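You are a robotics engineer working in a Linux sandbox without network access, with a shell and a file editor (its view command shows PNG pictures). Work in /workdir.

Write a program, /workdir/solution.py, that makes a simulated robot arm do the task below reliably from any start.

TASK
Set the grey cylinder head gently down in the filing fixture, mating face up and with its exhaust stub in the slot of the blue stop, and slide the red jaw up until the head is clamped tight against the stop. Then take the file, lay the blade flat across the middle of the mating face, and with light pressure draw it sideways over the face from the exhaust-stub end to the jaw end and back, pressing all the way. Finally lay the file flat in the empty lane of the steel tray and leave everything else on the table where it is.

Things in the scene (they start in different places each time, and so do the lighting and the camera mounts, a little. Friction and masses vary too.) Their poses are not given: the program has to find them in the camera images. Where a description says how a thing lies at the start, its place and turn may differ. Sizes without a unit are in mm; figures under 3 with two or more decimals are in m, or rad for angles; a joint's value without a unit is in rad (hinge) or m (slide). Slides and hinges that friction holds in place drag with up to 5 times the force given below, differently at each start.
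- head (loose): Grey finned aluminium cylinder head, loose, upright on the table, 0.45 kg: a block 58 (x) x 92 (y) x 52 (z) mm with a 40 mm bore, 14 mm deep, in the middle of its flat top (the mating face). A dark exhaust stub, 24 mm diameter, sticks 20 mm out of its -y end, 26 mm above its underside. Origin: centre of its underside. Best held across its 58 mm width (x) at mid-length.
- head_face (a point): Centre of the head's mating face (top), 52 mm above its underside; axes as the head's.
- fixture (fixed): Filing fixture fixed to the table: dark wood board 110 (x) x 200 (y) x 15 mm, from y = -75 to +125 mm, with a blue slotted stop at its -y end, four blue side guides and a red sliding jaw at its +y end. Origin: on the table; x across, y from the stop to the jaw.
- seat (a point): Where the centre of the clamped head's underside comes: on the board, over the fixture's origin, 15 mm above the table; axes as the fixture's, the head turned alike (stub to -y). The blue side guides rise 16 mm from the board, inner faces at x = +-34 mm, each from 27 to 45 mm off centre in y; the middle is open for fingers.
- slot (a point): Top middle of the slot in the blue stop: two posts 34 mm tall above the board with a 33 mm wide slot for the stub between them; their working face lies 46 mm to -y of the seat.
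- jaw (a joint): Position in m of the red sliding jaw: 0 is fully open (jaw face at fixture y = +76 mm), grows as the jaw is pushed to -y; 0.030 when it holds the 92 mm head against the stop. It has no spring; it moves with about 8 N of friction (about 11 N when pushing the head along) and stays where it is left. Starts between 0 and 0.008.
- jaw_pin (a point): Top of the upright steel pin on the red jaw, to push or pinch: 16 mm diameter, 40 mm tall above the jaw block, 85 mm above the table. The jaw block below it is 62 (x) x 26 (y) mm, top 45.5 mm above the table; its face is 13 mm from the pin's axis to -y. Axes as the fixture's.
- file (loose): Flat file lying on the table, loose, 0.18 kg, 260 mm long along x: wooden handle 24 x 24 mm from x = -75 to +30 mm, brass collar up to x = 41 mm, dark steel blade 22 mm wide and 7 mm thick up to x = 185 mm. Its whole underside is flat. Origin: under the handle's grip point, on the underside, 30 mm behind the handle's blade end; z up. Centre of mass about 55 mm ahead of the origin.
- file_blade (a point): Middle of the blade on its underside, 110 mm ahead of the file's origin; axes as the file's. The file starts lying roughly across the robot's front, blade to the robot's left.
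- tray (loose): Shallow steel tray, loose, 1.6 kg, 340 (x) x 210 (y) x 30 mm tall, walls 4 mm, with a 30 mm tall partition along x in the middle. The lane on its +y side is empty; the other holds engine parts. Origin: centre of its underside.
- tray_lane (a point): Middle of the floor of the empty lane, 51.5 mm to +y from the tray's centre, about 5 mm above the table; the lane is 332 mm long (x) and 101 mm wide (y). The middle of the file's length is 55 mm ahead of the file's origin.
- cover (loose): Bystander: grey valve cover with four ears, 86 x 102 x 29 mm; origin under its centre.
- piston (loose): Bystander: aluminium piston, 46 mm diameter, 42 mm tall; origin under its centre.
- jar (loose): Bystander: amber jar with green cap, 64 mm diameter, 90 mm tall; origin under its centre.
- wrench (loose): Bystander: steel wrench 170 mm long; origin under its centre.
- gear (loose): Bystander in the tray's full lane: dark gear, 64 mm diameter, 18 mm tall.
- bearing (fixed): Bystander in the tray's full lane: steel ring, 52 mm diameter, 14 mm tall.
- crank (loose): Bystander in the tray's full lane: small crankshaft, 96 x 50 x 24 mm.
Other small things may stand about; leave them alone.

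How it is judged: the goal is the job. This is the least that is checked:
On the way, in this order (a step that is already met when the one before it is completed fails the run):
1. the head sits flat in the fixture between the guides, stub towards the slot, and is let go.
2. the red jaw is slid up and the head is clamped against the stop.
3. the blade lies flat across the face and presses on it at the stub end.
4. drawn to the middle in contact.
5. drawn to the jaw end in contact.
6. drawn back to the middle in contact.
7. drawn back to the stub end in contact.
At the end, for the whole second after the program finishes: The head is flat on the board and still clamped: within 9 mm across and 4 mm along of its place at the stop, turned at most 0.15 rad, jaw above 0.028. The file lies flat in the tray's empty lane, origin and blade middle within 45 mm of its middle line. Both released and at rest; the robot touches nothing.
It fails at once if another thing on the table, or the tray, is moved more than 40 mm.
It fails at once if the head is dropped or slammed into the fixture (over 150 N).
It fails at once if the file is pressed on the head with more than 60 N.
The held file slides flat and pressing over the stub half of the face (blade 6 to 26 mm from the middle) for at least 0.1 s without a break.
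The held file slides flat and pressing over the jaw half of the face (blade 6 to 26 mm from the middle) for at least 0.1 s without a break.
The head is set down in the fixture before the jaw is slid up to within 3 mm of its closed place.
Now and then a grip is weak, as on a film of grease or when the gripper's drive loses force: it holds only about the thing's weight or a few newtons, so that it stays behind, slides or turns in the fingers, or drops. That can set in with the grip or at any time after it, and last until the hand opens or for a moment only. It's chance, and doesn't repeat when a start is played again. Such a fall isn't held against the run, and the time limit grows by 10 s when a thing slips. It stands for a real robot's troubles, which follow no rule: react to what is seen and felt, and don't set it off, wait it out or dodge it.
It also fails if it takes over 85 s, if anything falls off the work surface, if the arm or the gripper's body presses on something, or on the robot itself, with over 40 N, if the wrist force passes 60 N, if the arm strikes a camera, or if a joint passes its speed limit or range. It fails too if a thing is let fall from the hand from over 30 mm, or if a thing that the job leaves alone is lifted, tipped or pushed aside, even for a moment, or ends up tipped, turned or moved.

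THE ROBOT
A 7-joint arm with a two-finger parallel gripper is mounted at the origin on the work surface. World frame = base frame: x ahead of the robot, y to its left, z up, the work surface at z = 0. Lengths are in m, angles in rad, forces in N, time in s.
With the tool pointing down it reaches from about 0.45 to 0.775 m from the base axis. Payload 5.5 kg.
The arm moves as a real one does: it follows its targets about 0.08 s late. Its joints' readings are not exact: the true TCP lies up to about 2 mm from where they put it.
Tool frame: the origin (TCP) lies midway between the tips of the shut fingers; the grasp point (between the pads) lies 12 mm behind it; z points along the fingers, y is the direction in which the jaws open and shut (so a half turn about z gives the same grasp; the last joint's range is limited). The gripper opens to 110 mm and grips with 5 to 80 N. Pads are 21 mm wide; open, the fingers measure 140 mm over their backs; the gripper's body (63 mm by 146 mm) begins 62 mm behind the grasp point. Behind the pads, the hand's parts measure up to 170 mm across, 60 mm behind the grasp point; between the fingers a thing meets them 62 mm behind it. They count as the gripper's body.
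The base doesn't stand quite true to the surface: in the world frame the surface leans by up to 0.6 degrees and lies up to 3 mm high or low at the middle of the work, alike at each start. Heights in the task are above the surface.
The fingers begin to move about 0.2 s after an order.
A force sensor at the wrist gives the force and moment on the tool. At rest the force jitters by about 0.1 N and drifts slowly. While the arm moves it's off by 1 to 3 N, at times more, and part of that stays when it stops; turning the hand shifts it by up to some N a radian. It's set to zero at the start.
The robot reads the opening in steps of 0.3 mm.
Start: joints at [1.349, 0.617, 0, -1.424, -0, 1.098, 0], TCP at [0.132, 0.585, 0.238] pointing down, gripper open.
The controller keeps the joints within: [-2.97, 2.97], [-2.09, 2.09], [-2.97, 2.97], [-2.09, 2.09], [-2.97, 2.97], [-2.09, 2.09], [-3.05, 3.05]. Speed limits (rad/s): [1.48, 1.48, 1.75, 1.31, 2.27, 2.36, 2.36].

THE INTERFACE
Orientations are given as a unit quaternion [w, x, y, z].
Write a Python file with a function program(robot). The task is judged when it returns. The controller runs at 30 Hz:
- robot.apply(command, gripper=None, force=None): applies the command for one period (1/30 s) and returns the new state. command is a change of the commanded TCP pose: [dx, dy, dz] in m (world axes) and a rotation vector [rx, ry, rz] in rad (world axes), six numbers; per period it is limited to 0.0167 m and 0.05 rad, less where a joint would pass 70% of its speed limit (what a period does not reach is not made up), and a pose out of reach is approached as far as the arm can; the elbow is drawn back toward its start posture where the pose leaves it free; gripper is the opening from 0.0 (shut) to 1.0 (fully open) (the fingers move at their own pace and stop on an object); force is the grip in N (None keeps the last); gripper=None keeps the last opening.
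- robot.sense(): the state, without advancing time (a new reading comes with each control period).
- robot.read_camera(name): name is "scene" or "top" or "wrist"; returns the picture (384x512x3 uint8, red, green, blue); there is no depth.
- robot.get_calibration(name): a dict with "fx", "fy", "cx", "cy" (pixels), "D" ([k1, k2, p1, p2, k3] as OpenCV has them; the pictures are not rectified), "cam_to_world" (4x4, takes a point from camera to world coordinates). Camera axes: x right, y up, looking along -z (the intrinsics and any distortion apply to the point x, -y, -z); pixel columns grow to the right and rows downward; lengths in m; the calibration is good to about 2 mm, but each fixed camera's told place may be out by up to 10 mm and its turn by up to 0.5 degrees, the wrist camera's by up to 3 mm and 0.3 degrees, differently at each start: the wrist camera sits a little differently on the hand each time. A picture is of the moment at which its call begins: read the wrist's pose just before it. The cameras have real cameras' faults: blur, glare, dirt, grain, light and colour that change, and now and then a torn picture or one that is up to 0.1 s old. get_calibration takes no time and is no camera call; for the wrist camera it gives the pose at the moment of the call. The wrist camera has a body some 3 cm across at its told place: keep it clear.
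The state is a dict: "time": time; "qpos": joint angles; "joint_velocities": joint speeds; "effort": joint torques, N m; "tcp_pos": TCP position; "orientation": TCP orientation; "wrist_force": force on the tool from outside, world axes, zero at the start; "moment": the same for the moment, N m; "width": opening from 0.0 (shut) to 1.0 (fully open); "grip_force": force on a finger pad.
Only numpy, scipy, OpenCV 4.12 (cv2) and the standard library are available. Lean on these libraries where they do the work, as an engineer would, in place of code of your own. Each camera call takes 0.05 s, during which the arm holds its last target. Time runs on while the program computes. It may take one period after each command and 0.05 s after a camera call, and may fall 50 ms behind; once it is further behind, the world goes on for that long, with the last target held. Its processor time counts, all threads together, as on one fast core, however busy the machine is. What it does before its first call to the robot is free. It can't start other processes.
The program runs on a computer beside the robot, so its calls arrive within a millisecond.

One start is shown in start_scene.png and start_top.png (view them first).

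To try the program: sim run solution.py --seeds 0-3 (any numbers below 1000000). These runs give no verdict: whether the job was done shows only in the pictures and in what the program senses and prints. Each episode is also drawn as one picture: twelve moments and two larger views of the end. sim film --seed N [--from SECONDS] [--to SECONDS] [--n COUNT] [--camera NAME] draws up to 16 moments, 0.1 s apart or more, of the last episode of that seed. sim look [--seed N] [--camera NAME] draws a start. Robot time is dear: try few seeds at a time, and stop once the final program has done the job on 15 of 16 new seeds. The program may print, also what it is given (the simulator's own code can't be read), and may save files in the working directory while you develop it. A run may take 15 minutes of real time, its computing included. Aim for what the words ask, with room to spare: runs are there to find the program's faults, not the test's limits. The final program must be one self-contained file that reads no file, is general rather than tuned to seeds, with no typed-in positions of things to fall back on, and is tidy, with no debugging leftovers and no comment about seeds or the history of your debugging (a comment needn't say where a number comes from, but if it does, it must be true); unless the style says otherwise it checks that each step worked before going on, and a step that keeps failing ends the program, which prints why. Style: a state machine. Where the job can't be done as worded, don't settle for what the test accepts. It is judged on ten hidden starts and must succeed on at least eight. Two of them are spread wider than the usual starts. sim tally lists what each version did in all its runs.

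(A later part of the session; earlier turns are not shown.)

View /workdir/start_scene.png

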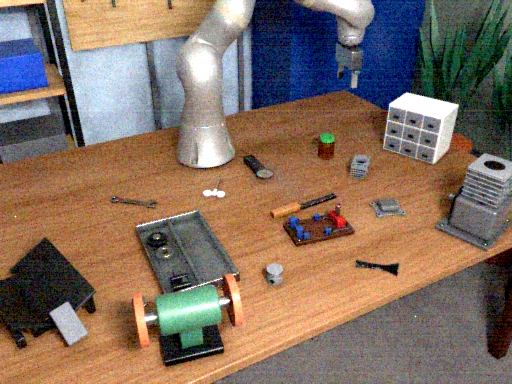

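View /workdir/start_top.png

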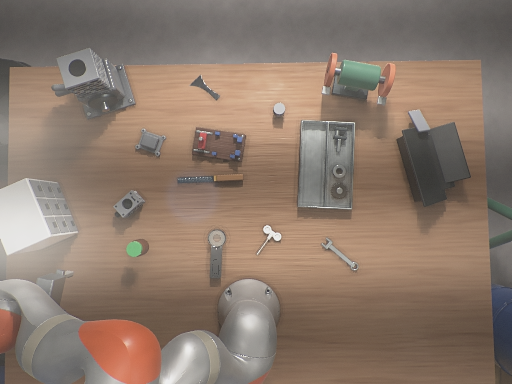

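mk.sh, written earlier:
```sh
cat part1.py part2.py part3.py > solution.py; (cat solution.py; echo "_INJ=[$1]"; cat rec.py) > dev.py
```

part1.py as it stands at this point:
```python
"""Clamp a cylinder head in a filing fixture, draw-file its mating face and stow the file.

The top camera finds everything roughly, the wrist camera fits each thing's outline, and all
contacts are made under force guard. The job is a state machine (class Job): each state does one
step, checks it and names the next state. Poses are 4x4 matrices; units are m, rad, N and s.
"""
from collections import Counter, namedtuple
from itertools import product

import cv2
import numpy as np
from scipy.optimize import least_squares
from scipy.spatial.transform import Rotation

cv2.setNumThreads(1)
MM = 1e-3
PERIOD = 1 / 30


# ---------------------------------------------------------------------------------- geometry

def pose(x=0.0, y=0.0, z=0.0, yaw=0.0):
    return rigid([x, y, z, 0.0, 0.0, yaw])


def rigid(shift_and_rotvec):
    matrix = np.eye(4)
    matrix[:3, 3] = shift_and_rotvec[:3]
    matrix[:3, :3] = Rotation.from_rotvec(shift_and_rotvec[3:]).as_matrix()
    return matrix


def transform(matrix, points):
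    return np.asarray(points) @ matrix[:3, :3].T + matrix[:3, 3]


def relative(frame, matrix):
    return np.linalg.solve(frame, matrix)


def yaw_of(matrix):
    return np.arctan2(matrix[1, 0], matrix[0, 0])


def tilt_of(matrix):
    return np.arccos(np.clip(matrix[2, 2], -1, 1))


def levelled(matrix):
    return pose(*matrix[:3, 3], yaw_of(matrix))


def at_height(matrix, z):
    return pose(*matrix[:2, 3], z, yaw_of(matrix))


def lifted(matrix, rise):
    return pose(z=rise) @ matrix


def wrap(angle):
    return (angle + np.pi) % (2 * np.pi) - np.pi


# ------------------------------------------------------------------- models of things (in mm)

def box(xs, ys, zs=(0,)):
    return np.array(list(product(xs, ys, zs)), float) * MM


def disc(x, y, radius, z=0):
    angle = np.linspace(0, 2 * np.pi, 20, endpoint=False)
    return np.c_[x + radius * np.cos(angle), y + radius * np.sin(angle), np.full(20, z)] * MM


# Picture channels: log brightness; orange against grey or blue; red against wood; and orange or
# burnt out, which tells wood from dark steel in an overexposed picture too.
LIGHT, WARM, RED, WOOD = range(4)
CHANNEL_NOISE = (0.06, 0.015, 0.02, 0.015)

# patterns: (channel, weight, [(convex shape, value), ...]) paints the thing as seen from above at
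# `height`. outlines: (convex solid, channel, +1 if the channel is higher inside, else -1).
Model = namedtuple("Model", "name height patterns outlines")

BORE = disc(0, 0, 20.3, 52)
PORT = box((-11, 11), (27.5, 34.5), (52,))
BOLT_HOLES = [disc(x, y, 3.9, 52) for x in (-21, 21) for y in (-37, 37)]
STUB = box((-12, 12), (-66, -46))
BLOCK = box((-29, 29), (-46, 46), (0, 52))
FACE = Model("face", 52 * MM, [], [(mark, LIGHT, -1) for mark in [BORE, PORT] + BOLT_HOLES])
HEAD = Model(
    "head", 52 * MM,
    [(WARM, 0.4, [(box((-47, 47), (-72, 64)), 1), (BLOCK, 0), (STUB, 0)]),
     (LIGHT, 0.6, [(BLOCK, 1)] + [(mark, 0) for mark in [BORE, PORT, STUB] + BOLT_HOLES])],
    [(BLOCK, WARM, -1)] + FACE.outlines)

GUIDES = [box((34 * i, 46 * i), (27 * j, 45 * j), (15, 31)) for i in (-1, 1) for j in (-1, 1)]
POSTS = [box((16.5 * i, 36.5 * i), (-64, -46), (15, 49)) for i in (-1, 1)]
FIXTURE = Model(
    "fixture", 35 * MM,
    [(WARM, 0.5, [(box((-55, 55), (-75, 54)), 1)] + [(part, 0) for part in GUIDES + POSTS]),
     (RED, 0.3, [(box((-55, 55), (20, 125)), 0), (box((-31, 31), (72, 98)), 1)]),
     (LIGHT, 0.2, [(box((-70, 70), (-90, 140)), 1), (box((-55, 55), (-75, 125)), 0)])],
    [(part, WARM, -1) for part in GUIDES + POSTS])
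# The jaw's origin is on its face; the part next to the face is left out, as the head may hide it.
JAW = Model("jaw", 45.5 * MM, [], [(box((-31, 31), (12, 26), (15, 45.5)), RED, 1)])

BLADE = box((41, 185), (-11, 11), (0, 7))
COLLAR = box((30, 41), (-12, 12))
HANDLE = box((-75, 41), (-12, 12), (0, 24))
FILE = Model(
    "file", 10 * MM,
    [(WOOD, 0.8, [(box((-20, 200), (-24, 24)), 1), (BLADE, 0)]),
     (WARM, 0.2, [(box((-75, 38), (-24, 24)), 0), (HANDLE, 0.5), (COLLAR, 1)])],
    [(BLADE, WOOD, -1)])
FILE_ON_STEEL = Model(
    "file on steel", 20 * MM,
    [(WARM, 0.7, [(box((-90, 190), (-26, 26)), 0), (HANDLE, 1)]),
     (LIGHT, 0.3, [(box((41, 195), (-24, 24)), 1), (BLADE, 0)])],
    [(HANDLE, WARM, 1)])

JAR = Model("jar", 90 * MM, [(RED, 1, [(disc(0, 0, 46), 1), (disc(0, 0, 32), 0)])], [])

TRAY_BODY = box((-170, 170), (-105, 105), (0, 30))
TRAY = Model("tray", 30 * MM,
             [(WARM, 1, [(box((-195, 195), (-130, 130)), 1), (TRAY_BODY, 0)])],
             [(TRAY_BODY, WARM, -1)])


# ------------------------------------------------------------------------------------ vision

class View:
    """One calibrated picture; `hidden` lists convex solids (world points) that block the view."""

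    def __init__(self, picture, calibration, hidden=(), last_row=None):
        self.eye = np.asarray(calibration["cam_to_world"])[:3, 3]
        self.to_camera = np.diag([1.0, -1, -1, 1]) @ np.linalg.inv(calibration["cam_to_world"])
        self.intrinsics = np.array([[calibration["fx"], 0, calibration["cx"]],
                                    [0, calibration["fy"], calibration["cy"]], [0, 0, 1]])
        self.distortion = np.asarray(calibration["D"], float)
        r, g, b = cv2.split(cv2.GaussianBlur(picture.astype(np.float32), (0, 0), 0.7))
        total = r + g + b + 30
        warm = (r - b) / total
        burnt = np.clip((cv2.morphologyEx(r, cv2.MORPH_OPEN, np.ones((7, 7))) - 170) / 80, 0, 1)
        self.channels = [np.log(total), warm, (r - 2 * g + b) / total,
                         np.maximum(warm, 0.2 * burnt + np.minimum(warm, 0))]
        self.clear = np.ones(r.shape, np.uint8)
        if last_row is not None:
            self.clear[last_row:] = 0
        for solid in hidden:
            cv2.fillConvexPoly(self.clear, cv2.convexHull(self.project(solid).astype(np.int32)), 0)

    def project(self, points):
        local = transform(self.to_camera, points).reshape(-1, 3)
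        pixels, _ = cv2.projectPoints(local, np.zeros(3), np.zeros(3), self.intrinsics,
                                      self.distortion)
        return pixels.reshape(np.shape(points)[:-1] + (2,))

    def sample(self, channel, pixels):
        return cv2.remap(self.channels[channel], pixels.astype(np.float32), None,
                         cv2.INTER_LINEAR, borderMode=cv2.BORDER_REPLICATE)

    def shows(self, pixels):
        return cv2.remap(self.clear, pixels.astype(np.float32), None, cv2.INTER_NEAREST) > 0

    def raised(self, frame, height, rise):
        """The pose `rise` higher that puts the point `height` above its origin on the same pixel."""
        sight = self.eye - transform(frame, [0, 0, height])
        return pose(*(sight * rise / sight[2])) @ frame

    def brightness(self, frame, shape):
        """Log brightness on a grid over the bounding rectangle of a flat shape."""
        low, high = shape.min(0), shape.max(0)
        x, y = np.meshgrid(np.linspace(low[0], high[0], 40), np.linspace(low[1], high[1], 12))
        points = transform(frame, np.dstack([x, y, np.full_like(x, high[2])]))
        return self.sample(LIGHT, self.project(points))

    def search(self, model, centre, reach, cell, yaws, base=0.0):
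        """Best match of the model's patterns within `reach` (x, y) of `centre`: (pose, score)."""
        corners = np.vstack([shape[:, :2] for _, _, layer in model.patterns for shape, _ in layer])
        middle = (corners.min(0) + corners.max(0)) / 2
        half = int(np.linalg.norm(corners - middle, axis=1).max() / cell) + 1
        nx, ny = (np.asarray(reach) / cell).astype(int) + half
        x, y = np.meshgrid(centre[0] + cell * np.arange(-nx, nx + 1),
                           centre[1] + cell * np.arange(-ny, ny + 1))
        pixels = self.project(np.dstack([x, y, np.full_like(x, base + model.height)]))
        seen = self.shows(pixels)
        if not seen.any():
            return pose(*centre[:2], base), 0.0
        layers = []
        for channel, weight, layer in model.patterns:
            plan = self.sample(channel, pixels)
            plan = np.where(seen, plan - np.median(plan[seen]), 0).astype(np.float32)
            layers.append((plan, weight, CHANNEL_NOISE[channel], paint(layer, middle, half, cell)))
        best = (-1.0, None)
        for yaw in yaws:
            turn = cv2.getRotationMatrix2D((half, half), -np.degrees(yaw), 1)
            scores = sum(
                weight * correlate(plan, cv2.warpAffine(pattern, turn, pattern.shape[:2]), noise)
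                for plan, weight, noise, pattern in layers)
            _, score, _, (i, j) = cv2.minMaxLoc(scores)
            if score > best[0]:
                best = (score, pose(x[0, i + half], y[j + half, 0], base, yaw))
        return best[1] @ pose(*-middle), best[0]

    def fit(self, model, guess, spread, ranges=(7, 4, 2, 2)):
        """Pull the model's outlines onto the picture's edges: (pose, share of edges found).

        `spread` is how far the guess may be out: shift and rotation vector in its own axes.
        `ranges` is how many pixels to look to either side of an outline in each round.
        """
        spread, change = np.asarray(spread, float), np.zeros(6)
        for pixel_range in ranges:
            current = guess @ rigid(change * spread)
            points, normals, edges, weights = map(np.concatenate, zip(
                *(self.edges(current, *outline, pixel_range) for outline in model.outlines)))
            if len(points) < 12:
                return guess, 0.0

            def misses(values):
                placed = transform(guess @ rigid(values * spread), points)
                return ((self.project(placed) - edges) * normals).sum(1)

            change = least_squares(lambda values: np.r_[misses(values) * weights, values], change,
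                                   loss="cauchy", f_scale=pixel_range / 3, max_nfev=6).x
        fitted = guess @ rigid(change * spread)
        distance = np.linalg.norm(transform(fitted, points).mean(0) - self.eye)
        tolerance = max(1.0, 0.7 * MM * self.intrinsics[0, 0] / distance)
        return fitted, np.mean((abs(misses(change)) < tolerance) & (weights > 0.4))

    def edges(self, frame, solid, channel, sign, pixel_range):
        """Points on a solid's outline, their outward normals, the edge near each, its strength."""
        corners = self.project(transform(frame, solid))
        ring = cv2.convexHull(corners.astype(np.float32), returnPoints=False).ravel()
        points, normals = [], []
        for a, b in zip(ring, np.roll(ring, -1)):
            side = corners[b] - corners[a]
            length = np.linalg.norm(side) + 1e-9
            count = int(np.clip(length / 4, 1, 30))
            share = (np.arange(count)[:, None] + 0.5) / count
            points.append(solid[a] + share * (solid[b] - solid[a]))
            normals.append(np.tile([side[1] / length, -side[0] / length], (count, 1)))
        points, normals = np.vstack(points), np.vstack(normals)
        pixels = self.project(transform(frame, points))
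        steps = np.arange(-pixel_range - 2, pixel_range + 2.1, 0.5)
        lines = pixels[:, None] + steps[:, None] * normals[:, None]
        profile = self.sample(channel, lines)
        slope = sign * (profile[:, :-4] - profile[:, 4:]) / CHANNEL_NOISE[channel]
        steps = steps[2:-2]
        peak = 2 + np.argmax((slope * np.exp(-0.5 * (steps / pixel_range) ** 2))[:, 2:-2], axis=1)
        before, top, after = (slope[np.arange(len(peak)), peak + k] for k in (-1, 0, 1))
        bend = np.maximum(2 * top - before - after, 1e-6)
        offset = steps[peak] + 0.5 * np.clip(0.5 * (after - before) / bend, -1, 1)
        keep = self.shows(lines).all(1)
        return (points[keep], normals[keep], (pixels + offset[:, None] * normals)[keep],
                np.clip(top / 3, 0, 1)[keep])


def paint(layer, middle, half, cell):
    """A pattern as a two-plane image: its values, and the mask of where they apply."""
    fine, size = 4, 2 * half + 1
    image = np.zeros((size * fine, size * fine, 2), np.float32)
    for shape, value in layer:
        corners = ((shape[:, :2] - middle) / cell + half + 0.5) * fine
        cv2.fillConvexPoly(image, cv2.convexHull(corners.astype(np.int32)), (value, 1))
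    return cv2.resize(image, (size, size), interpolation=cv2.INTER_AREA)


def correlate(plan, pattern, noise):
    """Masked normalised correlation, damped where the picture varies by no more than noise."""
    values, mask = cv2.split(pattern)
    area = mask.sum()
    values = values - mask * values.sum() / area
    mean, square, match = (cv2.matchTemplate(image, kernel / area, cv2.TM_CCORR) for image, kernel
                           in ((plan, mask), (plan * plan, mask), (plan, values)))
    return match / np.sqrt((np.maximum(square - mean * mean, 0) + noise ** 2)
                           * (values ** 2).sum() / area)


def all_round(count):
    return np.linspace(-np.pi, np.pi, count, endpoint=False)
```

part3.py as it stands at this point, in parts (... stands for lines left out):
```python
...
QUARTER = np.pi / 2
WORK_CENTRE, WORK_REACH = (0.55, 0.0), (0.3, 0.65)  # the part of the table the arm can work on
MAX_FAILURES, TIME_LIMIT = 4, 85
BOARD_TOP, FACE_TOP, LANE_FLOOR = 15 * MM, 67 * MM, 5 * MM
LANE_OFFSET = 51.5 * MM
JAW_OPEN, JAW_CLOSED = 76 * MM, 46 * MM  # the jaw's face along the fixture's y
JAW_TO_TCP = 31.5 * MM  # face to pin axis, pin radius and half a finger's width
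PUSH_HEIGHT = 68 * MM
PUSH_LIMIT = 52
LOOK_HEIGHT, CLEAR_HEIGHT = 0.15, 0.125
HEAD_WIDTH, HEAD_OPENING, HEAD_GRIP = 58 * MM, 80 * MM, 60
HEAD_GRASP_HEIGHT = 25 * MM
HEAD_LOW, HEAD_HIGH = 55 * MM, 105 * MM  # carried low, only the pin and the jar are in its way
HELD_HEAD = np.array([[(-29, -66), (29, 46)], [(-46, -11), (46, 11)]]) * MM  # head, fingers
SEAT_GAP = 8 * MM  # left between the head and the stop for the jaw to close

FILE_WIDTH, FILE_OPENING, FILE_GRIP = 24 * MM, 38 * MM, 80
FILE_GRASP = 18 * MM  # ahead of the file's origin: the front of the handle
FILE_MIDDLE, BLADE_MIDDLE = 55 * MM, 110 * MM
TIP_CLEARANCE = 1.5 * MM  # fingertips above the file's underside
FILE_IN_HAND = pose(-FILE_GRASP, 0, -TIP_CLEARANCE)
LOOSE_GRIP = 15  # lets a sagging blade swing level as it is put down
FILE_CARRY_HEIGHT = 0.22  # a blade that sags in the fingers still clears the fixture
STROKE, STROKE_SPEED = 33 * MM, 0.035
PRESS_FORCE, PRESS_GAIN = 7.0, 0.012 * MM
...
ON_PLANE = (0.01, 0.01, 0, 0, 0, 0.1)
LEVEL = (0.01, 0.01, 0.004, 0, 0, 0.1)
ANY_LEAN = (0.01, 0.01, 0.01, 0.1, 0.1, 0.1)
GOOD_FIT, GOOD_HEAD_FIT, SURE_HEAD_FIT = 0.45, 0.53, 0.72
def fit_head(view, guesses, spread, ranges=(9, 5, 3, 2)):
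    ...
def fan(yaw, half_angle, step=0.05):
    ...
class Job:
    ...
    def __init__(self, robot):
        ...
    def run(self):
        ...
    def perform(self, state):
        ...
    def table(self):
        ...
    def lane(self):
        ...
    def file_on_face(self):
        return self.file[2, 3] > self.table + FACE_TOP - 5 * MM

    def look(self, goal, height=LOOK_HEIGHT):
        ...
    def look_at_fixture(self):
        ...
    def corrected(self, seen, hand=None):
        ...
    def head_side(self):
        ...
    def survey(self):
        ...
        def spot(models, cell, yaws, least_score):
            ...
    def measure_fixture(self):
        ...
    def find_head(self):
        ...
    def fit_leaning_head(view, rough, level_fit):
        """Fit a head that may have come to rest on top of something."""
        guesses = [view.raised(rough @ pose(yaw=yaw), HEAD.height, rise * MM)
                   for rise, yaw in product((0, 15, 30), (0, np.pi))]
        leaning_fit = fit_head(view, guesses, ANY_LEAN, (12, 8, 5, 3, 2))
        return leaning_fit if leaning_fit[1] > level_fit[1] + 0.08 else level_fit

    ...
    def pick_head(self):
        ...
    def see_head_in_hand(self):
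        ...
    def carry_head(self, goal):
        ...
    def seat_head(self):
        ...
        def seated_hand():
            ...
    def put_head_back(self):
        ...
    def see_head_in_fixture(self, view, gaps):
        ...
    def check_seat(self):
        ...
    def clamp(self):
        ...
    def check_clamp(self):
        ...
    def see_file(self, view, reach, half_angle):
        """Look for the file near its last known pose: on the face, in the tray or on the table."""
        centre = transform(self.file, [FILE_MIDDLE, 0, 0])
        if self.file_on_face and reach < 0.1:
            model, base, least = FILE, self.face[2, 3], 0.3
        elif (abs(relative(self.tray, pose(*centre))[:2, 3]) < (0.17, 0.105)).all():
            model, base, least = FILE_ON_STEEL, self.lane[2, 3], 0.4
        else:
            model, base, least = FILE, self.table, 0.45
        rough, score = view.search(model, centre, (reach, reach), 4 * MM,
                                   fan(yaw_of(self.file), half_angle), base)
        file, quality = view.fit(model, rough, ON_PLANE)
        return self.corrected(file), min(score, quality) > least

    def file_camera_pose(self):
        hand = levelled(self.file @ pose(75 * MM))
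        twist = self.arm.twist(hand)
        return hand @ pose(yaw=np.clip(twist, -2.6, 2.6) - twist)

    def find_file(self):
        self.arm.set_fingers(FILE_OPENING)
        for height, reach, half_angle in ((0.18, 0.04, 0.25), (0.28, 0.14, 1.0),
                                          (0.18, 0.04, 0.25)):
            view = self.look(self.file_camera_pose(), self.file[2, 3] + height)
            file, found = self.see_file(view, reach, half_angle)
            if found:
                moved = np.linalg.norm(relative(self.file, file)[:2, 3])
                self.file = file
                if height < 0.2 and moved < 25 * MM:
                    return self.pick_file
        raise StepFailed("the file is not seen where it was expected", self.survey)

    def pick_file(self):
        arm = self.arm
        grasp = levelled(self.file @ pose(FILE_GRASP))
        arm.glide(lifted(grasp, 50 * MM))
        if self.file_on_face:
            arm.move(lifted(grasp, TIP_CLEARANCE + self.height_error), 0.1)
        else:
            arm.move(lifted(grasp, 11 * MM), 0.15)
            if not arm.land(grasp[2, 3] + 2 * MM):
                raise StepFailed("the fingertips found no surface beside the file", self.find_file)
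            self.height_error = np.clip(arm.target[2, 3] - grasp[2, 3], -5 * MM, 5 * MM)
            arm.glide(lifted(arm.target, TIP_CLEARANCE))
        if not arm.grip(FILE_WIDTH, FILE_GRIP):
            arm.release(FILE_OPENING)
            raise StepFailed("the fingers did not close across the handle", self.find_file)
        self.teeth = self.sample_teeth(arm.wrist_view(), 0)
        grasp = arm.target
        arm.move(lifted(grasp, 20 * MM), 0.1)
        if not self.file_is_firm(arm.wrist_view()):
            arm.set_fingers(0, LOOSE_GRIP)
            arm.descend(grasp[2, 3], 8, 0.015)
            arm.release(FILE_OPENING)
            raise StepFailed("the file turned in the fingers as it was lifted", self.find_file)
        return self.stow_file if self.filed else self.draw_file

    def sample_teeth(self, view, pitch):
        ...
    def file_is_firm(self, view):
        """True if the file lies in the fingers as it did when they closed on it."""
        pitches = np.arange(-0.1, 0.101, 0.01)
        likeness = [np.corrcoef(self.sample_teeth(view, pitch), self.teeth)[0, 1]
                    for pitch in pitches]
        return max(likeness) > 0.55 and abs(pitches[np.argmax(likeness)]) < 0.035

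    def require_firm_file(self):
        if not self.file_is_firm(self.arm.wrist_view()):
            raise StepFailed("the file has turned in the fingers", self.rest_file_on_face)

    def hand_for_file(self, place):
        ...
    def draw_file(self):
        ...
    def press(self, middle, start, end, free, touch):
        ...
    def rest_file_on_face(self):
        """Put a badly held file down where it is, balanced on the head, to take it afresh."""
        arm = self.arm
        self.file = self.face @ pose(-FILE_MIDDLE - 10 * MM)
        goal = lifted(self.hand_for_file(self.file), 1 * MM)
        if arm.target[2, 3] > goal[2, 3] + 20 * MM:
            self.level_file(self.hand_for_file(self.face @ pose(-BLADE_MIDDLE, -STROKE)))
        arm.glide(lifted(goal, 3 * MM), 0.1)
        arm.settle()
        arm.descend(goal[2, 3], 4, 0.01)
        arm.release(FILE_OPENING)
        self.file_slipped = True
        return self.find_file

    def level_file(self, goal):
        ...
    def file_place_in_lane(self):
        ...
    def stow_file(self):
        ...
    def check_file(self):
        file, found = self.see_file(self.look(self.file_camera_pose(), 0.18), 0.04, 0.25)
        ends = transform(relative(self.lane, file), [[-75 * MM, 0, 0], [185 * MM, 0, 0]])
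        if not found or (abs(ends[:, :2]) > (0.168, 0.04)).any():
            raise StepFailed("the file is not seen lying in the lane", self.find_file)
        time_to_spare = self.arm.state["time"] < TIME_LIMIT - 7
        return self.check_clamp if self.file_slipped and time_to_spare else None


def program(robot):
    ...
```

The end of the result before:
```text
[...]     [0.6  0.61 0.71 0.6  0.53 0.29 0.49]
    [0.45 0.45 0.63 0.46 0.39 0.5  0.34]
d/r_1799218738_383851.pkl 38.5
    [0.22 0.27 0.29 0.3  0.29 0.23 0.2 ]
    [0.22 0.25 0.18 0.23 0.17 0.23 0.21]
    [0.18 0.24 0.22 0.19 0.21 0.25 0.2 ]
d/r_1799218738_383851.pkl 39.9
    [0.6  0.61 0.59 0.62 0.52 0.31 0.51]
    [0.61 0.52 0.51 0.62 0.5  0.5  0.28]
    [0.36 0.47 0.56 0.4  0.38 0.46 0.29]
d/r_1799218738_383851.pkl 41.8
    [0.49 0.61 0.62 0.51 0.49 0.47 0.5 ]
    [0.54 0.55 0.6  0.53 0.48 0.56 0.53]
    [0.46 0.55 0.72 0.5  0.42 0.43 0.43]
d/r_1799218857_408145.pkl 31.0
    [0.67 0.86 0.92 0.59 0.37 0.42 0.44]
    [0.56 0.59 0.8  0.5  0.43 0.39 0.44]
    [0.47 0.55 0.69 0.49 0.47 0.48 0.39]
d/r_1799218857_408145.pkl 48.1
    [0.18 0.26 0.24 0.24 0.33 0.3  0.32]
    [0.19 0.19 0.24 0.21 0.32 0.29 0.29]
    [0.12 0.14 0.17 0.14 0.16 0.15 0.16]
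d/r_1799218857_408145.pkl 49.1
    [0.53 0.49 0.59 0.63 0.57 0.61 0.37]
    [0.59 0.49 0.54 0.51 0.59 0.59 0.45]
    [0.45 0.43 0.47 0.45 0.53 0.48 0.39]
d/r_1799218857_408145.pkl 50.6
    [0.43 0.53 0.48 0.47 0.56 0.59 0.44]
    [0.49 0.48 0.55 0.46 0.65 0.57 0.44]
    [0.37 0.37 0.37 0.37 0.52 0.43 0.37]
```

```bash
cd /workdir; python3 - <<'E'
s=open('part1.py').read()
s=s.replace('''FIXTURE = Model(''','''BOARD = box((-55, 55), (-75, 125), (0, 15))
FIXTURE = Model(''').replace("(box((-55, 55), (-75, 125)), 0)","(BOARD, 0)")
s=s.replace('''BLADE = box(''','''CLAMPED_FIXTURE = [BOARD, *GUIDES, *POSTS, BLOCK + (0, 0, 15 * MM),
                   box((-31, 31), (46, 72), (15, 45.5))]

BLADE = box(''',1)
s=s.replace('''    def raised(self, frame, height, rise):
        """The pose `rise` higher that puts the point `height` above its origin on the same pixel."""
        sight = self.eye - transform(frame, [0, 0, height])
        return pose(*(sight * rise / sight[2])) @ frame
''','''    def aligned(self, frame, seen, point):
        """Slide `frame` level until its `point` falls on the same pixel as that of `seen`."""
        here, there = transform(frame, point), transform(seen, point)
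        sight = self.eye - there
        return pose(*(there + sight * (here[2] - there[2]) / sight[2] - here)) @ frame
''')
open('part1.py','w').write(s)
s=open('part3.py').read()
s=s.replace('''        guesses = [view.raised(rough @ pose(yaw=yaw), HEAD.height, rise * MM)
''','''        guesses = [view.aligned(rough @ pose(0, 0, rise * MM, yaw), rough, [0, 0, HEAD.height])
''')
s=s.replace('''        file, quality = view.fit(model, rough, ON_PLANE)
        return self.corrected(file), min(score, quality) > least
''','''        file, quality = view.fit(model, rough, ON_PLANE)
        if self.file_slipped and base == self.table:
            leaning = self.leaning_on_fixture(file)
            if tilt_of(leaning) > 0.05:
                leaning, leaning_quality = view.fit(
                    model, view.aligned(leaning, file, COLLAR.mean(0)), ON_PLANE, (12, 7, 4, 2))
                if leaning_quality > quality - 0.1:
                    file, quality, least = leaning, leaning_quality, 0.35
        return self.corrected(file), min(score, quality) > least

    def leaning_on_fixture(self, file):
        """How a file lies that has one end on the table, given the fixture under it."""
        along = np.linspace(FILE_TAIL, FILE_TIP, 53)
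        points = transform(relative(self.fixture, file), np.outer(along, [1, 0, 0]))[:, :2]
        under = np.max([solid[:, 2].max() * ((points > solid[:, :2].min(0))
                                             & (points < solid[:, :2].max(0))).all(1)
                        for solid in CLAMPED_FIXTURE], axis=0)
        angle, end = min((np.arctan2(under, abs(along - end)).max(), end)
                         for end in (FILE_TAIL, FILE_TIP))
        return file @ rigid([end, 0, 0, 0, min(angle, 0.6) * np.sign(end), 0]) @ pose(-end)
''')
s=s.replace("FILE_MIDDLE, BLADE_MIDDLE = 55 * MM, 110 * MM","FILE_TAIL, FILE_MIDDLE, BLADE_MIDDLE, FILE_TIP = -75 * MM, 55 * MM, 110 * MM, 185 * MM")
s=s.replace("[[-75 * MM, 0, 0], [185 * MM, 0, 0]]","[[FILE_TAIL, 0, 0], [FILE_TIP, 0, 0]]")
s=s.replace("return self.file[2, 3] > self.table + FACE_TOP - 5 * MM","return self.file[2, 3] > self.table + FACE_TOP - 5 * MM and tilt_of(self.file) < 0.05")
s=s.replace('''        grasp = levelled(self.file @ pose(FILE_GRASP))
        arm.glide(lifted(grasp, 50 * MM))
        if self.file_on_face:
            arm.move(lifted(grasp, TIP_CLEARANCE + self.height_error), 0.1)
''','''        leaning = tilt_of(self.file) > 0.05
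        grasp = self.file @ pose(FILE_GRASP)
        arm.glide(grasp @ pose(z=50 * MM))
        if self.file_on_face:
            arm.move(self.hand_for_file(self.file), 0.1)
        elif leaning:
            arm.move(self.hand_for_file(self.file) @ pose(z=12 * MM), 0.1)
            if arm.descend(grasp[2, 3] + self.height_error - 2 * MM, 4, 0.015):
                arm.glide(lifted(arm.target, TIP_CLEARANCE))
''')
s=s.replace('''        return self.stow_file if self.filed else self.draw_file
''','''        if self.filed:
            return self.stow_file
        if leaning:  # only a file taken from a level surface is held flat enough
            arm.rise(self.face[2, 3] + 30 * MM)
            return self.rest_file_on_face
        return self.draw_file
''')
s=s.replace('''        if arm.target[2, 3] > goal[2, 3] + 20 * MM:
            self.level_file(self.hand_for_file(self.face @ pose(-BLADE_MIDDLE, -STROKE)))
        arm.glide(lifted(goal, 3 * MM), 0.1)
        arm.settle()
        arm.descend(goal[2, 3], 4, 0.01)
''','''        if arm.target[2, 3] > goal[2, 3] + 0.1:  # a sagging tip would reach past the fixture
            self.level_file(self.hand_for_file(self.face @ pose(-BLADE_MIDDLE, -STROKE)))
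        arm.glide(at_height(goal, max(arm.target[2, 3], goal[2, 3] + 3 * MM)), 0.15)
        arm.settle()
        arm.descend(goal[2, 3], 6, 0.015)
''')
s=s.replace('''        return max(likeness) > 0.55 and abs(pitches[np.argmax(likeness)]) < 0.035''','''        return (max(likeness) > 0.55 and abs(pitches[np.argmax(likeness)]) < 0.035
                and self.arm.state["grip_force"] > 0.6 * FILE_GRIP)''').replace('"""True if the file lies in the fingers as it did when they closed on it."""','"""True if the pads press hard and the file lies as it did when they closed on it."""')
s=s.replace('"the file has turned in the fingers"','"the file is loose in the fingers"').replace('"the file turned in the fingers as it was lifted"','"the file came loose as it was lifted"')
s=s.replace("view = self.look(self.file_camera_pose(), self.file[2, 3] + height)","view = self.look(self.file_camera_pose(), self.file[2, 3] + height)")
open('part3.py','w').write(s)
E
sh mk.sh "('draw_file',8,1,.4)"; sim run dev.py --seeds 11; python3 show.py $(ls -t d/r_* | head -1); cp m.png m2.png
sh mk.sh "('draw_file',0.3,-0.03,99),('stow_file',1.2,0.02,.25)"; sim run dev.py --seeds 12; python3 show.py $(ls -t d/r_* | head -1)
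```

View /workdir/m2.png

View /workdir/m.png

```text
seed 11: stopped at 85.00 s: out of time (85.0 s, 2.95 s of it while the program computed)
  peaks (forces smoothed over 0.04 s; joint_speed as a share of its limit): {'wrist_N': 51.23, 'joint_speed': 0.7}
  printed:
    d/r_1799219003_375749.pkl
    INJECT 41.06 1 0.4
    41.2 s, draw_file: the blade did not keep pressing
    41.8 s, rest_file_on_face: the file slipped out of the hand
    45.2 s, find_file: the file is not seen where it was expected
    59.2 s, find_file: the file is not seen where it was expected
    survey@0.0 [0.76] [0.98] [0.89] [0.88] [0.83] measure_fixture@0.0 [0.70] find_head@4.7 [0.83] pick_head@8.9 seat_head@12.4 check_seat@20.5 clamp@22.1 check_clamp@26.6 find_file@27.9 [0.82] pick_file@29.0 draw_file@33.0 rest_file_on_face@41.2 find_file@41.8 [0.43] [0.50] [0.43] survey@45.2 [0.61] [0.54] find_file@49.1 [0.55] [0.53] [0.55] survey@59.2 [0.58] [0.55] find_file@63.8 [0.65] pick_file@68.8 rest_file_on_face@75.8 find_file@79.7 [0.41] [0.54] [0.55] pick_file@83.8
    fixt:0.94 tray:0.99 head:0.91 file:1.00 fixt:0.60 head:0.90 face:0.89 head:0.83 face:0.74 head:0.78 face:0.73 head:0.76 face:0.91 head:0.74 head:0.76 face:0.89 head:0.74 jaw:0.55 file:0.97 file:0.29 file:0.28 file:0.23 file:0.13 file:0.26 file:0.28 file:0.60 file:0.23 file:0.31 file:0.25 file:0.77 file:0.62 file:0.61 file:0.30 file:0.46 file:0.57 file:0.45 file:0.75
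seed 11 drawn, picture: /workdir/pics/film_16_11.png
1 run
seed 12: ran (71.66 s, 1.01 s of it while the program computed)
  peaks (forces smoothed over 0.04 s; joint_speed as a share of its limit): {'wrist_N': 32.39, 'joint_speed': 0.56}
  printed:
    d/r_1799219092_387284.pkl
    INJECT 39.15 -0.03 99
    42.5 s, draw_file: the file is loose in the fingers
    INJECT 61.67 0.02 0.25
    Job done.
    survey@0.0 [0.76] [1.00] [0.93] [0.89] [0.84] measure_fixture@0.0 [0.76] find_head@4.9 [0.92] pick_head@9.5 seat_head@12.9 check_seat@22.0 clamp@23.3 check_clamp@27.8 find_file@29.0 [0.73] pick_file@33.5 draw_file@38.8 rest_file_on_face@42.5 find_file@48.3 [0.58] pick_file@49.7 draw_file@52.6 stow_file@60.5 check_file@65.4 [0.81] check_clamp@66.8
    fixt:0.94 tray:0.97 head:0.97 file:0.95 fixt:0.73 head:0.91 face:0.93 head:0.84 face:1.00 head:0.83 face:1.00 head:0.67 face:0.91 head:0.67 head:0.69 face:0.93 head:0.66 jaw:0.40 file:0.76 file:0.65 tray:1.00 file:0.92 head:0.66 face:0.94 head:0.66 jaw:0.45
seed 12 drawn, picture: /workdir/pics/film_17_12.png
1 run
```

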